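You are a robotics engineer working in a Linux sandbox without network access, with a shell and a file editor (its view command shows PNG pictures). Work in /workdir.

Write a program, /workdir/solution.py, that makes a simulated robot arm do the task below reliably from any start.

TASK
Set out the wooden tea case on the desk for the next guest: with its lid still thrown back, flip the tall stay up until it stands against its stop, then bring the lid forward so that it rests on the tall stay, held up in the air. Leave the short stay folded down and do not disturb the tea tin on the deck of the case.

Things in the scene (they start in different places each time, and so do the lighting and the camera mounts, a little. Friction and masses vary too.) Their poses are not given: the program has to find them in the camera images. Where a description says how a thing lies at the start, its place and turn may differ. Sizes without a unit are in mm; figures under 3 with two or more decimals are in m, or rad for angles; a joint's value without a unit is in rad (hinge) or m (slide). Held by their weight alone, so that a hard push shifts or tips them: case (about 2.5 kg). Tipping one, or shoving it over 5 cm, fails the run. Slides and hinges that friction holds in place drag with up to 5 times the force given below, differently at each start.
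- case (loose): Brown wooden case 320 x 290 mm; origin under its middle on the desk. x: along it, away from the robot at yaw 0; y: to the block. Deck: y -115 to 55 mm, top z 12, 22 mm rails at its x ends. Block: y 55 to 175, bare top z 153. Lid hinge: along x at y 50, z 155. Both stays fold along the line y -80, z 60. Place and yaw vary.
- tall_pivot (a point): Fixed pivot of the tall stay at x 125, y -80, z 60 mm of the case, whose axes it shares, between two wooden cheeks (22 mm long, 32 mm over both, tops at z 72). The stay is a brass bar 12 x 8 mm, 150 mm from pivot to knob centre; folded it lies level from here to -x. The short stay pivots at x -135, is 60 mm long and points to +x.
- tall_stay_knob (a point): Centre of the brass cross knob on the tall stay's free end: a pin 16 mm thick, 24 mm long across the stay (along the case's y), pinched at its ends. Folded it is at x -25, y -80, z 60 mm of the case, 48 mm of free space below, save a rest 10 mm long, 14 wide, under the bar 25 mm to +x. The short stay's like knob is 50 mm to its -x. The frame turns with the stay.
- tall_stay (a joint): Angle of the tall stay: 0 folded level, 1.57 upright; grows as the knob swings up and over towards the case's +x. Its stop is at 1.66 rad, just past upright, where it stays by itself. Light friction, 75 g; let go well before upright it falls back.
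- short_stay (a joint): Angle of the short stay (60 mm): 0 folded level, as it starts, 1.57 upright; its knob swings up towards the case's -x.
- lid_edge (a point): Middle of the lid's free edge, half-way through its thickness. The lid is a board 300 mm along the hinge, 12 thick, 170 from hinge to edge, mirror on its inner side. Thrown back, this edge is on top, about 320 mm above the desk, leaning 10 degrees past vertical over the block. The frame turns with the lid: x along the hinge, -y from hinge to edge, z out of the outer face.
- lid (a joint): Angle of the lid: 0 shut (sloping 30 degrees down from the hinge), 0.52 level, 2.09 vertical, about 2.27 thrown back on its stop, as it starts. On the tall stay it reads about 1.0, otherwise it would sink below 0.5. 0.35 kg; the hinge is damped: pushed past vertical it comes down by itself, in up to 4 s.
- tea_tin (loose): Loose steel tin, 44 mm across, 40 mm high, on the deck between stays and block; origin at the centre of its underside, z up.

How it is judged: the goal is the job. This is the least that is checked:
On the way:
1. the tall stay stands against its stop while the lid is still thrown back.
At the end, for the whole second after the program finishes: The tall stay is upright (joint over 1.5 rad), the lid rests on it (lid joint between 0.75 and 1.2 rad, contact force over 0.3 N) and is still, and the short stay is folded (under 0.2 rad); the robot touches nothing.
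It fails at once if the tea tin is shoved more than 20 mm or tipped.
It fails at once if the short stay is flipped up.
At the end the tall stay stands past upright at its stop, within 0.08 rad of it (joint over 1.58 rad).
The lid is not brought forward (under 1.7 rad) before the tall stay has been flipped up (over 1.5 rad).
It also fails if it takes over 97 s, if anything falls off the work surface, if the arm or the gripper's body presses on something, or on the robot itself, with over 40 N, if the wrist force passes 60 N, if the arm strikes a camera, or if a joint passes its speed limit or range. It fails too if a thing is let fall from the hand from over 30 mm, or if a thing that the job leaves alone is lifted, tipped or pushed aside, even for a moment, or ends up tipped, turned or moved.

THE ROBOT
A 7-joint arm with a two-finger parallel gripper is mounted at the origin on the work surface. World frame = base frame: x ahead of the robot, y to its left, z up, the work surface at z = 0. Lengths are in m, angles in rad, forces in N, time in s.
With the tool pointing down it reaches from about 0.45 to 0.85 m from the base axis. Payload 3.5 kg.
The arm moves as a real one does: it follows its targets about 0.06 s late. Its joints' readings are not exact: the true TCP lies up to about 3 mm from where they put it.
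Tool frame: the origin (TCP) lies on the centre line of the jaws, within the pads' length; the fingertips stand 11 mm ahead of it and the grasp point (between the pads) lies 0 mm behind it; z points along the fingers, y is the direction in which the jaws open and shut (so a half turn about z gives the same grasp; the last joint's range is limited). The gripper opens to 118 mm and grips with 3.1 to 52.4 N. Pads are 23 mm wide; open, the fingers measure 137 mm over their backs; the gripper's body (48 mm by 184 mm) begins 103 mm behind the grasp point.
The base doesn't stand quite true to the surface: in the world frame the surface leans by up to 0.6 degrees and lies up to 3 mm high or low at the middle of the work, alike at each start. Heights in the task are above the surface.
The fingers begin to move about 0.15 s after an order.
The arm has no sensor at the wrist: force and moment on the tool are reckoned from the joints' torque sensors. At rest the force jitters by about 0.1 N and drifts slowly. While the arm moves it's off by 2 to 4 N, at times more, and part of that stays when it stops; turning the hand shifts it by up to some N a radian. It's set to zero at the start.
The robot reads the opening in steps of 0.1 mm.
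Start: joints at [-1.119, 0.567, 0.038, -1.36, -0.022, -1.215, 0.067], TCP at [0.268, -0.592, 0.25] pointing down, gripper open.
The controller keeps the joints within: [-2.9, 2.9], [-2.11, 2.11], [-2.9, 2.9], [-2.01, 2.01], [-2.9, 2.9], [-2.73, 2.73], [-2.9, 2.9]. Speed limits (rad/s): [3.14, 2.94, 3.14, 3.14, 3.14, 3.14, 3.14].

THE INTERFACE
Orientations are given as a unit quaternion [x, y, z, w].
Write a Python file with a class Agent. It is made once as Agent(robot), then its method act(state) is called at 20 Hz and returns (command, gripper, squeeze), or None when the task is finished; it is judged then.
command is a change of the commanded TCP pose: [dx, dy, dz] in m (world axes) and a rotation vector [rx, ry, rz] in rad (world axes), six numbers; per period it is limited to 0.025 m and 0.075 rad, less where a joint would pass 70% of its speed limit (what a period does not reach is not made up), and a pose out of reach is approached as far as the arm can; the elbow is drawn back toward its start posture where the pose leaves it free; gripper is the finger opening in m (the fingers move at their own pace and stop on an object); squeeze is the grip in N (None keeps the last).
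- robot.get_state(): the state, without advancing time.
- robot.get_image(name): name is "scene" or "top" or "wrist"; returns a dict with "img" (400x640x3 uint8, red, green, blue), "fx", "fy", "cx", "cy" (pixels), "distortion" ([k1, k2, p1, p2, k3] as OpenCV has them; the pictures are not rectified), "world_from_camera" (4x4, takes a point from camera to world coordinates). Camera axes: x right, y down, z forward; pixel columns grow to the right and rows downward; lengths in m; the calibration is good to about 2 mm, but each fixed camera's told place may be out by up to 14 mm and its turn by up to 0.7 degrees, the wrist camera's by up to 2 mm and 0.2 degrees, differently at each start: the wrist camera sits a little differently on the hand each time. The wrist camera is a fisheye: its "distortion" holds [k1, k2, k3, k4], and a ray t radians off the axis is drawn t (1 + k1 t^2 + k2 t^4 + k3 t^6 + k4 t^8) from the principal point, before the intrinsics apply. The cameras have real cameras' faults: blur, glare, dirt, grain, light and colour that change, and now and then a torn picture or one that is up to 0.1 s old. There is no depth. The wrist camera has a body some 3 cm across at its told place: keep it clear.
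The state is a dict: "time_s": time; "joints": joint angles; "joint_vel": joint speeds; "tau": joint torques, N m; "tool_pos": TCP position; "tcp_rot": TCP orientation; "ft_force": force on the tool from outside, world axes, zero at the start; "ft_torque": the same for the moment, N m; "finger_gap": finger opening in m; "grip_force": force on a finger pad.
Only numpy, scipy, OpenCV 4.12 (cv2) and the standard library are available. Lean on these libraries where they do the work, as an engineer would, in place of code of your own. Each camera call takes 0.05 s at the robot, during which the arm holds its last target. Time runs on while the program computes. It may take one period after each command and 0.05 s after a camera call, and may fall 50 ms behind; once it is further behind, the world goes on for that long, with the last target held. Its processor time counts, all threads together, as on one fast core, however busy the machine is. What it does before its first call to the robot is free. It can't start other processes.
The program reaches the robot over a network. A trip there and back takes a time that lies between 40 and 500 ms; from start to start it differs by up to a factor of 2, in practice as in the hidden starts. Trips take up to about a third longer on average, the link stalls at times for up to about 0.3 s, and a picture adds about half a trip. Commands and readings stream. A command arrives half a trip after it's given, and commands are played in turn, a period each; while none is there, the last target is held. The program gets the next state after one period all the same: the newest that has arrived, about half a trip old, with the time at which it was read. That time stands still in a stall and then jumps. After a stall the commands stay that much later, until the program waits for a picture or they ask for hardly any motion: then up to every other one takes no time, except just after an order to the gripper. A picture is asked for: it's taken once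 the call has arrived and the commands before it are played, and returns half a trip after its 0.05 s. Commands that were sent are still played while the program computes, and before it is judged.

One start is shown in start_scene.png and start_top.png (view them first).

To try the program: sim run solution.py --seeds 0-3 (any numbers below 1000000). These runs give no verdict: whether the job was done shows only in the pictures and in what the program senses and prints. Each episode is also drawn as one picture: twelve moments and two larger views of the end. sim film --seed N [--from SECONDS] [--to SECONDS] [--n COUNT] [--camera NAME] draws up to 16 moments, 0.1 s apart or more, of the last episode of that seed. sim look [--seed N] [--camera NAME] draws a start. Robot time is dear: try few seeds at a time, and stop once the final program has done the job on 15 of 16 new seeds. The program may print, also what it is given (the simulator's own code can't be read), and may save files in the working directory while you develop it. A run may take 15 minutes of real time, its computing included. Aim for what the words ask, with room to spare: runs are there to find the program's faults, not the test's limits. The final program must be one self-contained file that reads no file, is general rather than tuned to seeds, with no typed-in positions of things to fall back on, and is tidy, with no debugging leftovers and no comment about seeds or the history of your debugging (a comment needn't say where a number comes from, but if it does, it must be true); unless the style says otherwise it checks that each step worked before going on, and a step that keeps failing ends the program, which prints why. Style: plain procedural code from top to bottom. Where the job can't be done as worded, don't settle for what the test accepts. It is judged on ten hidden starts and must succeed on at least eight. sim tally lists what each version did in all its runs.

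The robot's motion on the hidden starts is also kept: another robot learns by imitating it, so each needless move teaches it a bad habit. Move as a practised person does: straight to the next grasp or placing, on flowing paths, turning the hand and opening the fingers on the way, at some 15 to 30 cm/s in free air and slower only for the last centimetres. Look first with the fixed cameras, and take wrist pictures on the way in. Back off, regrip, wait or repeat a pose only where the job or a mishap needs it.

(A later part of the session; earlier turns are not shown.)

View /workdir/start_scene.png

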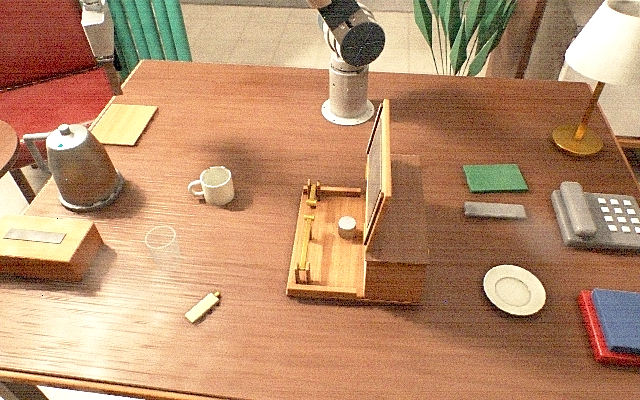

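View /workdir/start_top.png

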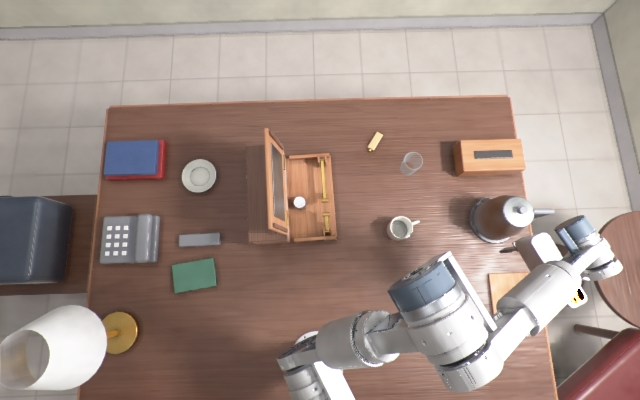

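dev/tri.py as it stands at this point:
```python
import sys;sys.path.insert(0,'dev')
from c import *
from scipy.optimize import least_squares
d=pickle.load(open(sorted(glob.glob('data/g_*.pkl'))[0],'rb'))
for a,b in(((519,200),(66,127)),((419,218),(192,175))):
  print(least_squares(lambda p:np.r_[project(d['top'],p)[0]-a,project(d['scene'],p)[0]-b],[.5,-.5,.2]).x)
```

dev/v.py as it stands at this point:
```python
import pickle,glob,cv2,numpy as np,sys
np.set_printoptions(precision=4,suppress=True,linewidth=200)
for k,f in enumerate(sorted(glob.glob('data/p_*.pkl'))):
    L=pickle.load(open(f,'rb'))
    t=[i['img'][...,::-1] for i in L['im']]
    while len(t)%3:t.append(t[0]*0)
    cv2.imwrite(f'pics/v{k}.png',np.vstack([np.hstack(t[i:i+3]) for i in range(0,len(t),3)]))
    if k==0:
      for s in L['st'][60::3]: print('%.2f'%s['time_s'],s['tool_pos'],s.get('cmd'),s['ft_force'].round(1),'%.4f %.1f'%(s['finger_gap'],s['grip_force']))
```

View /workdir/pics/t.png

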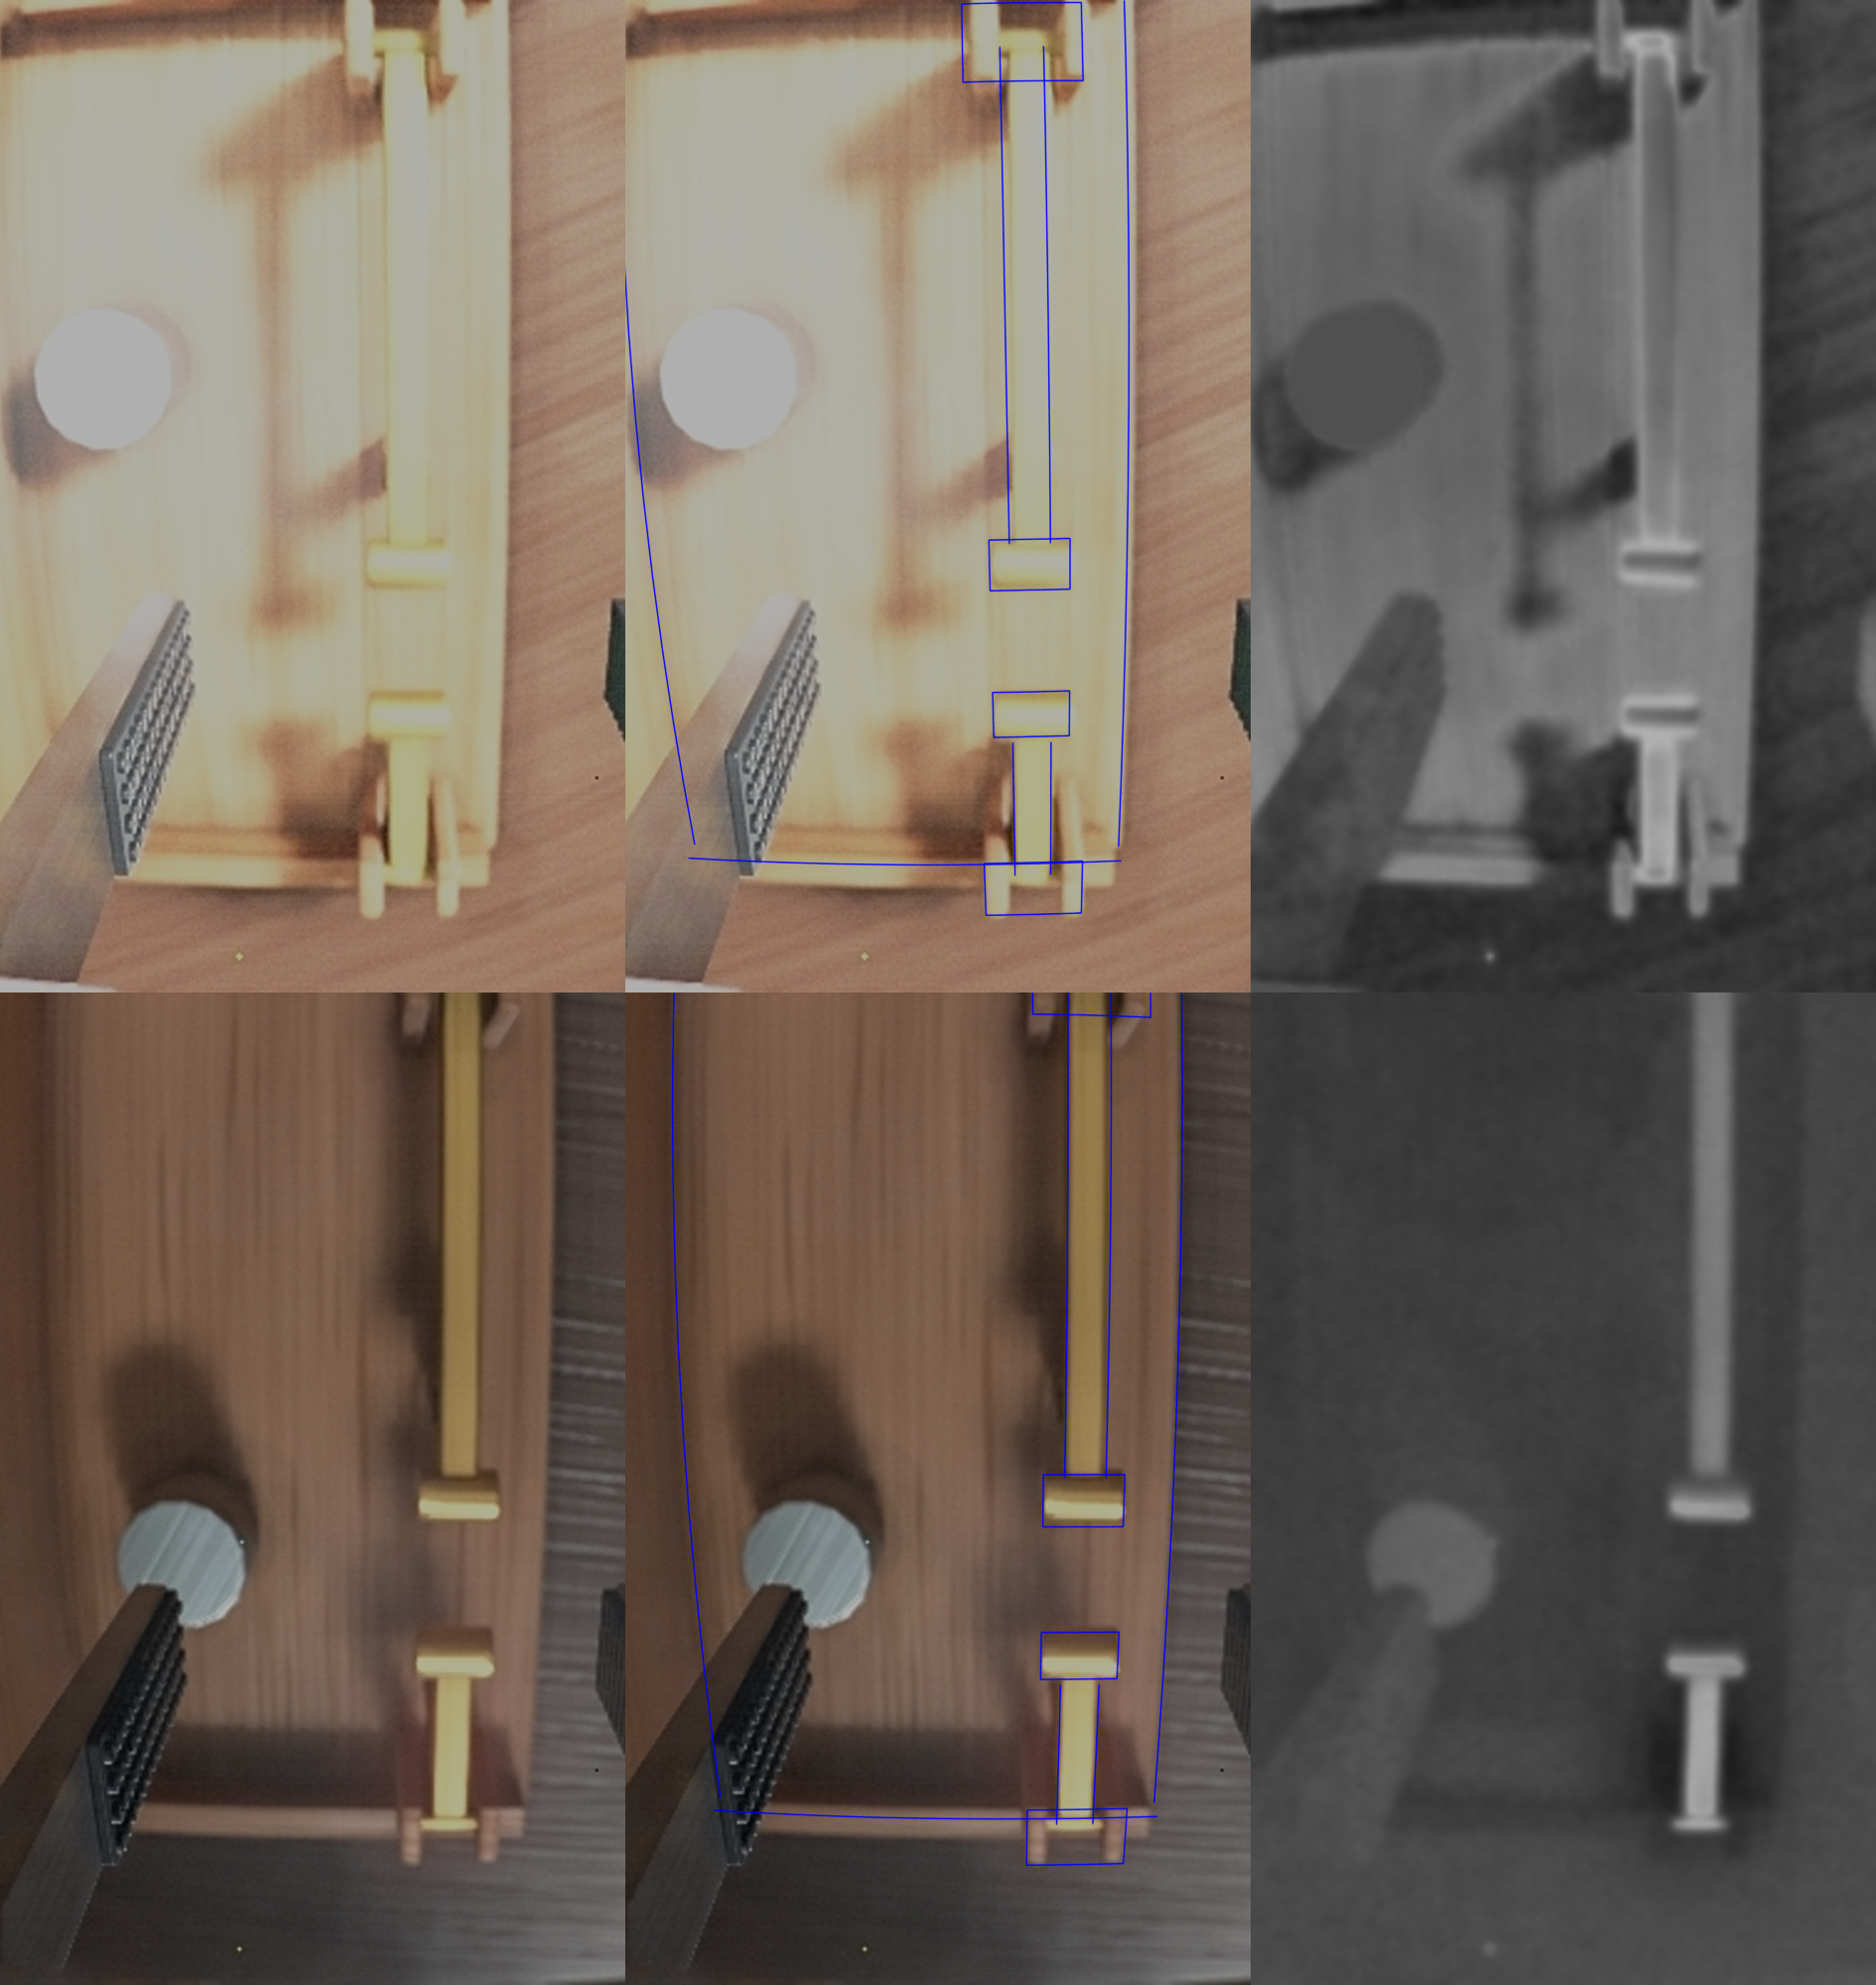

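```bash
cd /workdir; cat > solution.py <<'E'
"""Set out the tea case: flip the tall stay up, then tip the lid forward onto it.

The hand points down throughout, its jaws along the case's y. A case pose is
(x, y, z, yaw) in the world; the geometry below is in the case's frame, in metres.
"""
import itertools
from types import SimpleNamespace

import cv2
import numpy as np
from scipy.interpolate import CubicSpline
from scipy.spatial.transform import Rotation

cv2.setNumThreads(1)

# The case
STAY_Y, STAY_Z = -0.080, 0.060
TALL_PIVOT_X, TALL_LENGTH = 0.125, 0.150
SHORT_PIVOT_X, SHORT_LENGTH = -0.135, 0.060
KNOB_RADIUS, KNOB_LENGTH, BAR_WIDTH = 0.008, 0.024, 0.012
STAY_STOP = 1.66
HINGE_Y, HINGE_Z = 0.050, 0.155
LID_WIDTH, LID_DEPTH, LID_THICKNESS = 0.300, 0.170, 0.012
LID_LEVEL, LID_VERTICAL = 0.52, 2.09

# The hand
PERIOD = 0.05
ACCELERATION = 0.7
OPEN = 0.050
SQUEEZE = 5.0               # light, so that the knob swivels between the pads
GRIP_DEPTH = 0.004          # TCP below the knob's centre
STOP_OVERRUN = 0.01         # rad, to seat the stay against its stop
LOOK_POINT = (-0.015, STAY_Y, 0.180)

# TCP waypoints (x, y, z, speed): over the lid, down behind it, forward past vertical, away.
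OVER_LID = [(0.136, -0.078, 0.250, 0.20),
            (0.118, -0.025, 0.335, 0.25),
            (0.092, 0.075, 0.372, 0.25)]
PUSH_LID = [(0.078, 0.135, 0.358, 0.15),
            (0.072, 0.148, 0.325, 0.10),
            (0.070, 0.125, 0.303, 0.07),
            (0.070, 0.085, 0.301, 0.08),
            (0.070, 0.045, 0.305, 0.10),
            (0.070, 0.022, 0.345, 0.15)]

# What counts as seen, and as done
TRIES = 3
MIN_STAY_MATCH = 0.35
MIN_CASE_EDGES, MIN_KNOB_EDGES, MIN_LID_EDGES = 0.0, 0.0, 0.0
STAY_UP = 1.60
LID_PROPPED = (0.85, 1.15)
LID_PATIENCE = 6.0


class StepFailed(Exception):
    """A step that did not work, however often it was tried."""


# ---------------------------------------------------------------- geometry

def to_world(case, points):
    return Rotation.from_euler("z", case[3]).apply(points) + case[:3]


def knob_at(angle):
    return np.array([TALL_PIVOT_X - TALL_LENGTH * np.cos(angle), STAY_Y,
                     STAY_Z + TALL_LENGTH * np.sin(angle)])


def grip_at(angle):
    return knob_at(angle) - (0, 0, GRIP_DEPTH)


def edge(*corners, spacing=0.008):
    """A polyline as rows of (point, direction)."""
    rows = []
    for a, b in zip(np.array(corners[:-1]), np.array(corners[1:])):
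        length = np.linalg.norm(b - a)
        count = max(1, round(length / spacing))
        rows += [np.r_[a + (b - a) * (i + 0.5) / count, (b - a) / length] for i in range(count)]
    return np.array(rows)


def outline(centre, size_x, size_y, spacing):
    """The edges of a level rectangle."""
    signs = np.array([(-1, -1, 0), (1, -1, 0), (1, 1, 0), (-1, 1, 0), (-1, -1, 0)])
    return edge(*(centre + signs * (size_x / 2, size_y / 2, 0)), spacing=spacing)


def knob_edges(centre):
    return outline(centre, 2 * KNOB_RADIUS, KNOB_LENGTH, 0.003)


def deck_edges():
    """What the wrist camera sees from above the folded stays."""
    tall_x, short_x = knob_at(0)[0], SHORT_PIVOT_X + SHORT_LENGTH
    parts = [edge((-0.150, -0.115, 0.012), (0.130, -0.115, 0.012)),      # the deck's front
             edge((-0.160, -0.060, 0.034), (-0.160, -0.020, 0.034), spacing=0.004),  # near rail
             knob_edges((tall_x, STAY_Y, STAY_Z)),
             knob_edges((short_x, STAY_Y, STAY_Z))]
    for side in (-1, 1):
        y, z = STAY_Y + side * BAR_WIDTH / 2, STAY_Z + 0.003
        parts.append(edge((tall_x + KNOB_RADIUS, y, z), (TALL_PIVOT_X - 0.011, y, z)))
        parts.append(edge((SHORT_PIVOT_X, y, z), (short_x - KNOB_RADIUS, y, z)))
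        for x in (TALL_PIVOT_X, SHORT_PIVOT_X):                          # the cheeks' tops
            parts.append(outline((x, STAY_Y + side * 0.013, 0.072), 0.022, 0.006, 0.006))
    return np.vstack(parts)


def body_edges():
    """The block and the deck's far end, as the scene camera sees them."""
    return np.vstack([
        edge((-0.16, 0.175, 0.153), (0.16, 0.175, 0.153), (0.16, 0.055, 0.153), spacing=0.012),
        edge((0.16, 0.175, 0.153), (0.16, 0.175, 0), (0.16, -0.115, 0), spacing=0.012)])


def lid_edges(angle):
    """The three free sides of the lid's outer face."""
    slope = angle - LID_LEVEL
    along = np.array([0, -np.cos(slope), np.sin(slope)])
    outward = np.array([0, np.sin(slope), np.cos(slope)])
    root = (0, HINGE_Y, HINGE_Z) + outward * LID_THICKNESS / 2
    tip, half = root + along * LID_DEPTH, np.array([LID_WIDTH / 2, 0, 0])
    return edge(root - half, tip - half, tip + half, root + half)


# ---------------------------------------------------------------- vision

def project(picture, points):
    pose = np.asarray(picture["world_from_camera"])
    local = (np.reshape(points, (-1, 1, 3)) - pose[:3, 3]) @ pose[:3, :3]
    matrix = np.array([[picture["fx"], 0, picture["cx"]], [0, picture["fy"], picture["cy"]], [0, 0, 1]])
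    distortion = np.asarray(picture["distortion"], float)
    lens = cv2.fisheye if len(distortion) == 4 else cv2
    return lens.projectPoints(local, np.zeros(3), np.zeros(3), matrix, distortion)[0].reshape(-1, 2)


def grid(*ranges):
    """All combinations of the offsets -reach..reach, for each (reach, step)."""
    axes = [np.arange(-reach, reach + step / 2, step) for reach, step in ranges]
    return np.array(list(itertools.product(*axes)))


def yellowness(image):
    return image.astype(np.float32) @ np.float32([-1, 2, -1])


def stay_template(cell):
    """The folded stays from above, centred on x 0, y STAY_Y of the case."""
    x, y = np.meshgrid(np.arange(-53, 54) * cell, np.arange(-10, 11) * cell)
    template = np.zeros(x.shape, np.float32)
    for pivot, knob in ((TALL_PIVOT_X, knob_at(0)[0]), (SHORT_PIVOT_X, SHORT_PIVOT_X + SHORT_LENGTH)):
        for middle, length, width in (((pivot + knob) / 2, abs(pivot - knob) + 0.008, BAR_WIDTH),
                                      (knob, 2 * KNOB_RADIUS, KNOB_LENGTH)):
            inside = np.minimum(length / 2 - abs(x - middle), width / 2 - abs(y))
            template = np.maximum(template, np.clip(inside / cell + 0.5, 0, 1), dtype=np.float32)
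    return cv2.GaussianBlur(template, (0, 0), 1.0)


def match_stays(picture):
    """Search the arm's whole front for the two brass stays. Returns (match, case pose)."""
    cell, knots, zoom, centre = 0.003, 40, 8, np.array([0.6, 0.0, 0.0])
    span = (np.arange(knots) - (knots - 1) / 2) * zoom * cell
    x, y = np.meshgrid(span, span)
    pixels = project(picture, np.dstack([x, y, np.full_like(x, STAY_Z)]) + centre)
    pixels = cv2.resize(pixels.reshape(knots, knots, 2).astype(np.float32), None, fx=zoom, fy=zoom)
    plan = cv2.remap(yellowness(picture["img"]), pixels, None, cv2.INTER_LINEAR, borderMode=cv2.BORDER_REPLICATE)
    plan = cv2.GaussianBlur(plan, (0, 0), 1.0)
    template, middle = stay_template(cell), (len(plan) - 1) / 2
    found = []
    for yaw in np.arange(-0.9, 0.91, 0.03):
        turn = cv2.getRotationMatrix2D((middle, middle), np.degrees(yaw), 1)
        turned = cv2.warpAffine(plan, turn, plan.shape, borderMode=cv2.BORDER_REPLICATE)
        _, match, _, corner = cv2.minMaxLoc(cv2.matchTemplate(turned, template, cv2.TM_CCOEFF_NORMED))
        x, y = (np.add(corner, np.array(template.shape[::-1]) // 2) - middle) * cell
        found.append((match, np.r_[to_world(np.r_[centre, yaw], (x, y - STAY_Y, 0)), yaw]))
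    return max(found, key=lambda item: item[0])


def edge_field(picture, blur):
    """Each pixel's colour edge as a double-angle vector; strong edges are toned down."""
    channels = np.dstack([picture["img"].astype(np.float32), yellowness(picture["img"])])
    channels = cv2.GaussianBlur(channels, (0, 0), blur)
    gx, gy = (cv2.Sobel(channels, -1, *order) for order in ((1, 0), (0, 1)))
    xx, yy, xy = (np.einsum("ijk,ijk->ij", a, b) for a, b in ((gx, gx), (gy, gy), (gx, gy)))
    typical = np.median((xx + yy)[::4, ::4]) + 1
    scale = (xx + yy + typical) ** 0.75 * typical ** 0.25
    return np.dstack([(xx - yy) / scale, 2 * xy / scale]).astype(np.float32)


def fit_edges(picture, field, case, edges, offsets):
    """Try the edges at the case pose plus each small offset. Returns the best (score, pose)."""
    points, directions = edges[:, :3], edges[:, 3:]
    step = 1e-3
    pixels = project(picture, to_world(case, points))
    along = project(picture, to_world(case, points + step * directions)) - pixels
    twice = 2 * np.arctan2(along[:, 1], along[:, 0])
    normals = -np.column_stack([np.cos(twice), np.sin(twice)])
    slopes = [(project(picture, to_world(case + d, points)) - pixels).ravel() / step for d in step * np.eye(4)]
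    moved = np.float32(offsets) @ np.float32(slopes) + np.float32(pixels.ravel())
    samples = cv2.remap(field, moved.reshape(len(offsets), -1, 2), None, cv2.INTER_LINEAR)
    scores = samples.reshape(len(offsets), -1) @ np.float32(normals.ravel()) / len(points)
    return scores.max(), case + offsets[scores.argmax()]


def refine_case(picture, case):
    """Fit the deck's edges in a wrist picture. Returns (score, case pose)."""
    edges, soft, sharp = deck_edges(), edge_field(picture, 1.8), edge_field(picture, 1.0)
    for field, offsets in ((soft, grid((0.04, 0.002), (0.04, 0.002), (0, 1), (0.06, 0.015))),
                           (sharp, grid((0.004, 0.001), (0.003, 0.001), (0.008, 0.002), (0.016, 0.004))),
                           (sharp, grid((0.001, 0.0005), (0.001, 0.00025), (0.002, 0.001), (0.004, 0.001)))):
        score, case = fit_edges(picture, field, case, edges, offsets)
    return score, case


def read_joint(picture, case, edges_at, angles, offsets):
    """The joint angle whose edges fit the picture best. Returns (score, angle)."""
    field = edge_field(picture, 1.2)
    return max((fit_edges(picture, field, case, edges_at(a), offsets)[0], a) for a in angles)


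def read_stay(picture, case):
    """The tall stay's angle, near upright, in a wrist picture."""
    return read_joint(picture, case, lambda a: knob_edges(knob_at(a)), np.arange(1.45, 1.76, 0.01),
                      grid((0.001, 0.001), (0.003, 0.001), (0, 1), (0, 1)))


def read_lid(picture, case):
    """The lid's angle in a scene picture; the offsets take up that camera's misplacement."""
    body = body_edges()
    return read_joint(picture, case, lambda a: np.vstack([body, lid_edges(a)]), np.arange(0, 2.35, 0.04),
                      grid((0.048, 0.004), (0.033, 0.003), (0, 1), (0, 1)))


# ---------------------------------------------------------------- motion

def command(arm, position, yaw):
    change = np.r_[position - arm.position, 0, 0, yaw - arm.yaw]
    arm.position, arm.yaw = position, yaw
    return change, arm.opening, SQUEEZE


def hold(arm, seconds, until=lambda: False):
    for _ in range(round(seconds / PERIOD)):
        if until():
            return
        yield command(arm, arm.position, arm.yaw)


def move(arm, case, waypoints):
    """One smooth stroke through waypoints (x, y, z, speed), turning to the case's yaw on the way."""
    waypoints = np.array(waypoints)
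    points = np.vstack([arm.position, to_world(case, waypoints[:, :3])])
    knots = np.r_[0, np.cumsum(np.linalg.norm(np.diff(points, axis=0), axis=1) + 1e-6)]
    along, step = np.linspace(0, knots[-1], 200, retstep=True)
    limit = np.interp(along, knots[1:], waypoints[:, 3]) ** 2
    limit[[0, -1]] = 0
    speed = np.sqrt((limit + 2 * ACCELERATION * abs(along[:, None] - along)).min(axis=1))
    times = np.r_[0, np.cumsum(2 * step / (speed[1:] + speed[:-1]))]
    ticks = np.arange(-2 * PERIOD, times[-1] + 4 * PERIOD, PERIOD)
    progress = np.convolve(np.interp(ticks, times, along), np.ones(4) / 4, "valid")
    path, start_yaw = CubicSpline(knots, points, bc_type="natural"), arm.yaw
    for done in np.r_[progress[progress < knots[-1] - 1e-9], knots[-1]]:
        yield command(arm, path(done), start_yaw + (case[3] - start_yaw) * done / knots[-1])


def holds_knob(arm):
    return abs(arm.state["finger_gap"] - KNOB_LENGTH) < 0.003 and arm.state["grip_force"] > SQUEEZE / 3


def pinch(arm):
    """Shut the fingers. Returns whether they hold the knob by its ends."""
    arm.opening = 0.0
    yield from hold(arm, 2.0, until=lambda: holds_knob(arm))
    return holds_knob(arm)


def let_go(arm):
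    arm.opening = OPEN
    yield from hold(arm, 0.3)


# ---------------------------------------------------------------- the steps

def find_case(arm):
    """The case's rough pose, from the two fixed cameras."""
    for _ in range(TRIES):
        views = [match_stays(arm.robot.get_image(name)) for name in ("top", "scene")]
        (best, case), (second, other) = sorted(views, key=lambda view: -view[0])
        if second > MIN_STAY_MATCH and np.all(abs(case - other) < (0.06, 0.06, 1, 0.1)):
            return (case + other) / 2
        if best > 1.5 * MIN_STAY_MATCH:
            return case
    raise StepFailed("the fixed cameras do not show the case's stays")


def look_at_stays(arm, case):
    """Go above the folded stays and return the case's exact pose."""
    yield from move(arm, case, [(*LOOK_POINT, 0.28)])
    for _ in range(TRIES):
        yield from hold(arm, 0.2)
        score, refined = refine_case(arm.robot.get_image("wrist"), case)
        if score > MIN_CASE_EDGES:
            return refined
    raise StepFailed("the wrist camera does not show the folded stays")


def swing_stay(arm, case, start, end):
    """Carry the knob along its arc. Returns whether it stayed in the fingers."""
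    angles = np.linspace(start, end, 2 + int((end - start) / 0.1))[1:]
    speeds = np.interp(end - angles, (0.05, 0.4), (0.035, 0.14))
    for order in move(arm, case, [(*grip_at(a), v) for a, v in zip(angles, speeds)]):
        if arm.state["finger_gap"] < KNOB_LENGTH - 0.005:
            return False
        yield order
    yield from hold(arm, 0.1)
    return True


def see_stay(arm, case):
    """The angle of the released stay, or None if its knob is not between the fingers."""
    for _ in range(TRIES):
        score, angle = read_stay(arm.robot.get_image("wrist"), case)
        if score > MIN_KNOB_EDGES:
            return angle
    return None


def flip_stay(arm, case):
    """One go at standing the folded stay against its stop. Returns what went wrong, or None."""
    grip = grip_at(0)
    yield from move(arm, case, [(*(grip + (0, 0, 0.05)), 0.20), (*(grip + (0, 0, 0.01)), 0.08), (*grip, 0.05)])
    start, end = 0.0, STAY_STOP + STOP_OVERRUN
    for _ in range(2):
        carried = (yield from pinch(arm)) and (yield from swing_stay(arm, case, start, end))
        yield from let_go(arm)
        if not carried:
            return "the fingers missed or lost the knob"
        angle = see_stay(arm, case)
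        if angle is None:
            return "the stay fell back"
        if angle > STAY_UP:
            return None
        start, end = end, end + STAY_STOP - angle
    return "the stay stopped short of its stop"


def raise_stay(arm, case):
    """Flip the tall stay up and return the case's exact pose."""
    for _ in range(TRIES):
        case = yield from look_at_stays(arm, case)
        trouble = yield from flip_stay(arm, case)
        if trouble is None:
            yield from hold(arm, 1.0, until=lambda: arm.state["finger_gap"] > OPEN - 0.012)
            return case
        print("Raising the stay:", trouble)
    raise StepFailed("the tall stay could not be raised")


def watch_lid(arm, case):
    """Wait until two pictures show the lid at the same angle, and return it."""
    deadline, last = arm.state["time_s"] + LID_PATIENCE, np.inf
    while arm.state["time_s"] < deadline:
        yield from hold(arm, 0.4)
        score, angle = read_lid(arm.robot.get_image("scene"), case)
        if score > MIN_LID_EDGES:
            if abs(angle - last) < 0.05:
                return angle
            last = angle
    raise StepFailed("the lid was not seen to come to rest")


def lower_lid(arm, case):
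    """Push the lid past vertical from behind; its damper lets it down onto the stay."""
    approach = OVER_LID
    for _ in range(TRIES):
        yield from move(arm, case, approach + PUSH_LID)
        angle = yield from watch_lid(arm, case)
        if LID_PROPPED[0] < angle < LID_PROPPED[1]:
            return angle
        if angle < LID_VERTICAL - 0.3:
            raise StepFailed(f"the lid came to rest at {angle:.2f} rad, not on the tall stay")
        print("Lowering the lid: it is still up")
        approach = OVER_LID[-1:]
    raise StepFailed("the lid would not come forward")


def set_out_case(arm):
    forward = Rotation.from_quat(arm.state["tcp_rot"]).apply((1, 0, 0))
    arm.position, arm.yaw = np.array(arm.state["tool_pos"]), np.arctan2(forward[1], forward[0])
    try:
        case = find_case(arm)
        case = yield from raise_stay(arm, case)
        angle = yield from lower_lid(arm, case)
        print(f"Done: the lid rests on the tall stay at {angle:.2f} rad")
    except StepFailed as reason:
        print("Giving up:", reason)


class Agent:
    def __init__(self, robot):
        self.arm = SimpleNamespace(robot=robot, state=None, position=None, yaw=None, opening=OPEN)
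        self.steps = set_out_case(self.arm)

    def act(self, state):
        self.arm.state = state
        return next(self.steps, None)
E
cat > dev/e.py <<'E'
import sys;sys.path.insert(0,'.')
from solution import *
import pickle,glob,time
np.set_printoptions(precision=4,suppress=True,linewidth=200)
for f in sorted(glob.glob('data/g_*.pkl')):
    d=pickle.load(open(f,'rb'));t=time.process_time()
    print(match_stays(d['top']),match_stays(d['scene']),time.process_time()-t)
for f in sorted(glob.glob('data/p_*.pkl')):
    L=pickle.load(open(f,'rb')); im=L['im']; c0=match_stays(im[0])[1]
    t=time.process_time();s,c=refine_case(im[1],c0);print(s,c,L['c'],time.process_time()-t)
    print('neg',refine_case(im[1],c0+[0,.1,0,0])[0],refine_case(im[1],c0+[0,-.1,0,0])[0],refine_case(im[1],c0+[0.08,0,0,0])[0],refine_case(im[1],c0+[-0.06,0,0,0])[0])
    t=time.process_time();print(read_stay(im[5],c),read_stay(im[4],c),time.process_time()-t)
    t=time.process_time();print(read_lid(im[-1],c),time.process_time()-t)
    for s in L['st'][::25]: print('   ',np.hypot(*s['tool_pos'][:2]).round(3),s['tool_pos'][2].round(3),s['joints'])
E
python3 dev/e.py; sim tally
```

```text
(0.9035412073135376, array([ 0.5608,  0.0492,  0.    , -0.09  ])) (0.7597066164016724, array([ 0.5466,  0.0595,  0.    , -0.09  ])) 0.7374693460000001
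(0.9334202408790588, array([0.5562, 0.1682, 0.    , 0.09  ])) (0.9257319569587708, array([0.576 , 0.1489, 0.    , 0.09  ])) 0.7441877670000001
(0.9361796379089355, array([ 0.5652, -0.1187,  0.    ,  0.18  ])) (0.8702723383903503, array([ 0.5663, -0.1079,  0.    ,  0.21  ])) 0.7255620280000001
(0.9377307891845703, array([ 0.5636, -0.0718,  0.    , -0.45  ])) (0.8366731405258179, array([ 0.5335, -0.0716,  0.    , -0.42  ])) 0.6815174700000002
(0.9518692493438721, array([0.5598, 0.117 , 0.    , 0.27  ])) (0.6709457039833069, array([0.2497, 0.3255, 0.    , 0.3   ])) 0.41874404300000023
(0.8967939615249634, array([ 0.5997,  0.0722,  0.    , -0.27  ])) (0.782270073890686, array([ 0.6092,  0.0727,  0.    , -0.27  ])) 0.4744666129999997
(0.9454027414321899, array([ 0.606 , -0.0052,  0.    , -0.39  ])) (0.9051650166511536, array([ 0.6002, -0.0123,  0.    , -0.36  ])) 0.43396676000000056
(0.9361071586608887, array([0.5437, 0.1539, 0.    , 0.12  ])) (0.9537268877029419, array([0.5293, 0.1658, 0.    , 0.09  ])) 0.41040499200000014
2.0719187 [ 0.5506 -0.0726  0.004  -0.427 ] [ 0.5487 -0.0701 -0.42  ] 0.9166876409999993
neg 0.4922885 0.41811857 0.7229502 1.9035025
(np.float32(1.6082236), np.float64(1.6700000000000002)) (np.float32(1.9074764), np.float64(1.6800000000000002)) 0.4195642460000002
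(np.float32(1.1003941), np.float64(1.08)) 0.2942205589999993
    0.65 0.249 [-1.1192  0.5674  0.0386 -1.3606 -0.022  -1.2153  0.067 ]
    0.622 0.265 [-1.0618  0.5042  0.0435 -1.4248 -0.022  -1.2153  0.067 ]
    0.519 0.254 [-0.5715  0.3102  0.1435 -1.7575 -0.0501 -1.0714  0.2179]
    0.535 0.181 [-0.2904  0.4209  0.1217 -1.8061 -0.0629 -0.9182  0.2993]
    0.51 0.059 [-0.2127  0.5826  0.0171 -1.9535 -0.0169 -0.6059  0.2355]
    0.511 0.059 [-0.1901  0.5895 -0.0144 -1.9434  0.0136 -0.6088  0.2069]
    0.524 0.122 [-0.1808  0.51   -0.0323 -1.859   0.0235 -0.7732  0.1938]
    0.661 0.213 [-0.2624  0.6133  0.0246 -1.3783 -0.0153 -1.145   0.1841]
    0.676 0.208 [-0.2786  0.6432  0.0428 -1.3339 -0.0279 -1.1643  0.1868]
    0.641 0.364 [-0.1869  0.4902  0.0713 -1.1875 -0.0337 -1.465   0.3088]
    0.673 0.306 [ 0.0146  0.5723  0.0904 -1.1991 -0.0505 -1.3726  0.5214]
    0.645 0.306 [-0.0709  0.5214  0.0577 -1.2871 -0.0297 -1.3343  0.4068]
    0.636 0.352 [-0.116   0.484   0.0562 -1.2304 -0.0265 -1.4264  0.3577]
2.5040476 [ 0.5642  0.148  -0.001   0.1   ] [0.563 0.148 0.1  ] 0.33913607699999915
neg 0.7057138 0.25751057 1.3189329 0.9599083
(np.float32(2.7937016), np.float64(1.6700000000000002)) (np.float32(2.4511206), np.float64(1.6700000000000002)) 0.47339304299999974
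(np.float32(1.8921677), np.float64(1.0)) 0.41092059999999897
    0.65 0.249 [-1.1192  0.5674  0.0386 -1.3606 -0.022  -1.2153  0.067 ]
    0.6 0.267 [-1.0322  0.4602  0.0489 -1.4919 -0.022  -1.1901  0.0379]
    0.48 0.257 [-0.3616  0.2205  0.2634 -1.8756 -0.0669 -1.0443  0.175 ]
    0.555 0.181 [ 0.037   0.4357  0.2465 -1.7814 -0.1287 -0.9394  0.2381]
    0.549 0.058 [ 0.1089  0.6171  0.0994 -1.869  -0.0941 -0.6621  0.1644]
    0.55 0.059 [ 0.145   0.6255  0.0481 -1.8526 -0.0461 -0.6645  0.1205]
    0.565 0.123 [ 0.1583  0.5544  0.0273 -1.762  -0.0212 -0.8244  0.0949]
    0.701 0.213 [ 0.1208  0.6795  0.0813 -1.2498 -0.0542 -1.2097  0.1013]
    0.716 0.208 [ 0.1148  0.7131  0.0888 -1.1993 -0.0614 -1.2316  0.1019]
    0.673 0.372 [ 0.2275  0.5452  0.1045 -1.0747 -0.0614 -1.5142  0.2234]
    0.69 0.306 [ 0.4085  0.6043  0.1077 -1.1421 -0.0624 -1.3986  0.4084]
    0.67 0.306 [ 0.3178  0.5682  0.0797 -1.2063 -0.044  -1.369   0.2947]
    0.664 0.351 [ 0.2718  0.5401  0.0819 -1.1369 -0.0423 -1.4651  0.2465]
version 1, dev/grab.py: 8 runs, on seeds 0-7; peak wrist force 0 N, highest fall 0 mm, largest shift of a thing to be left alone 0 mm
version 2, dev/p1.py: 2 runs, on seeds 0-1; peak wrist force 9 N, highest fall 0 mm, largest shift of a thing to be left alone 4 mm
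The program as it stands hasn't run.
```

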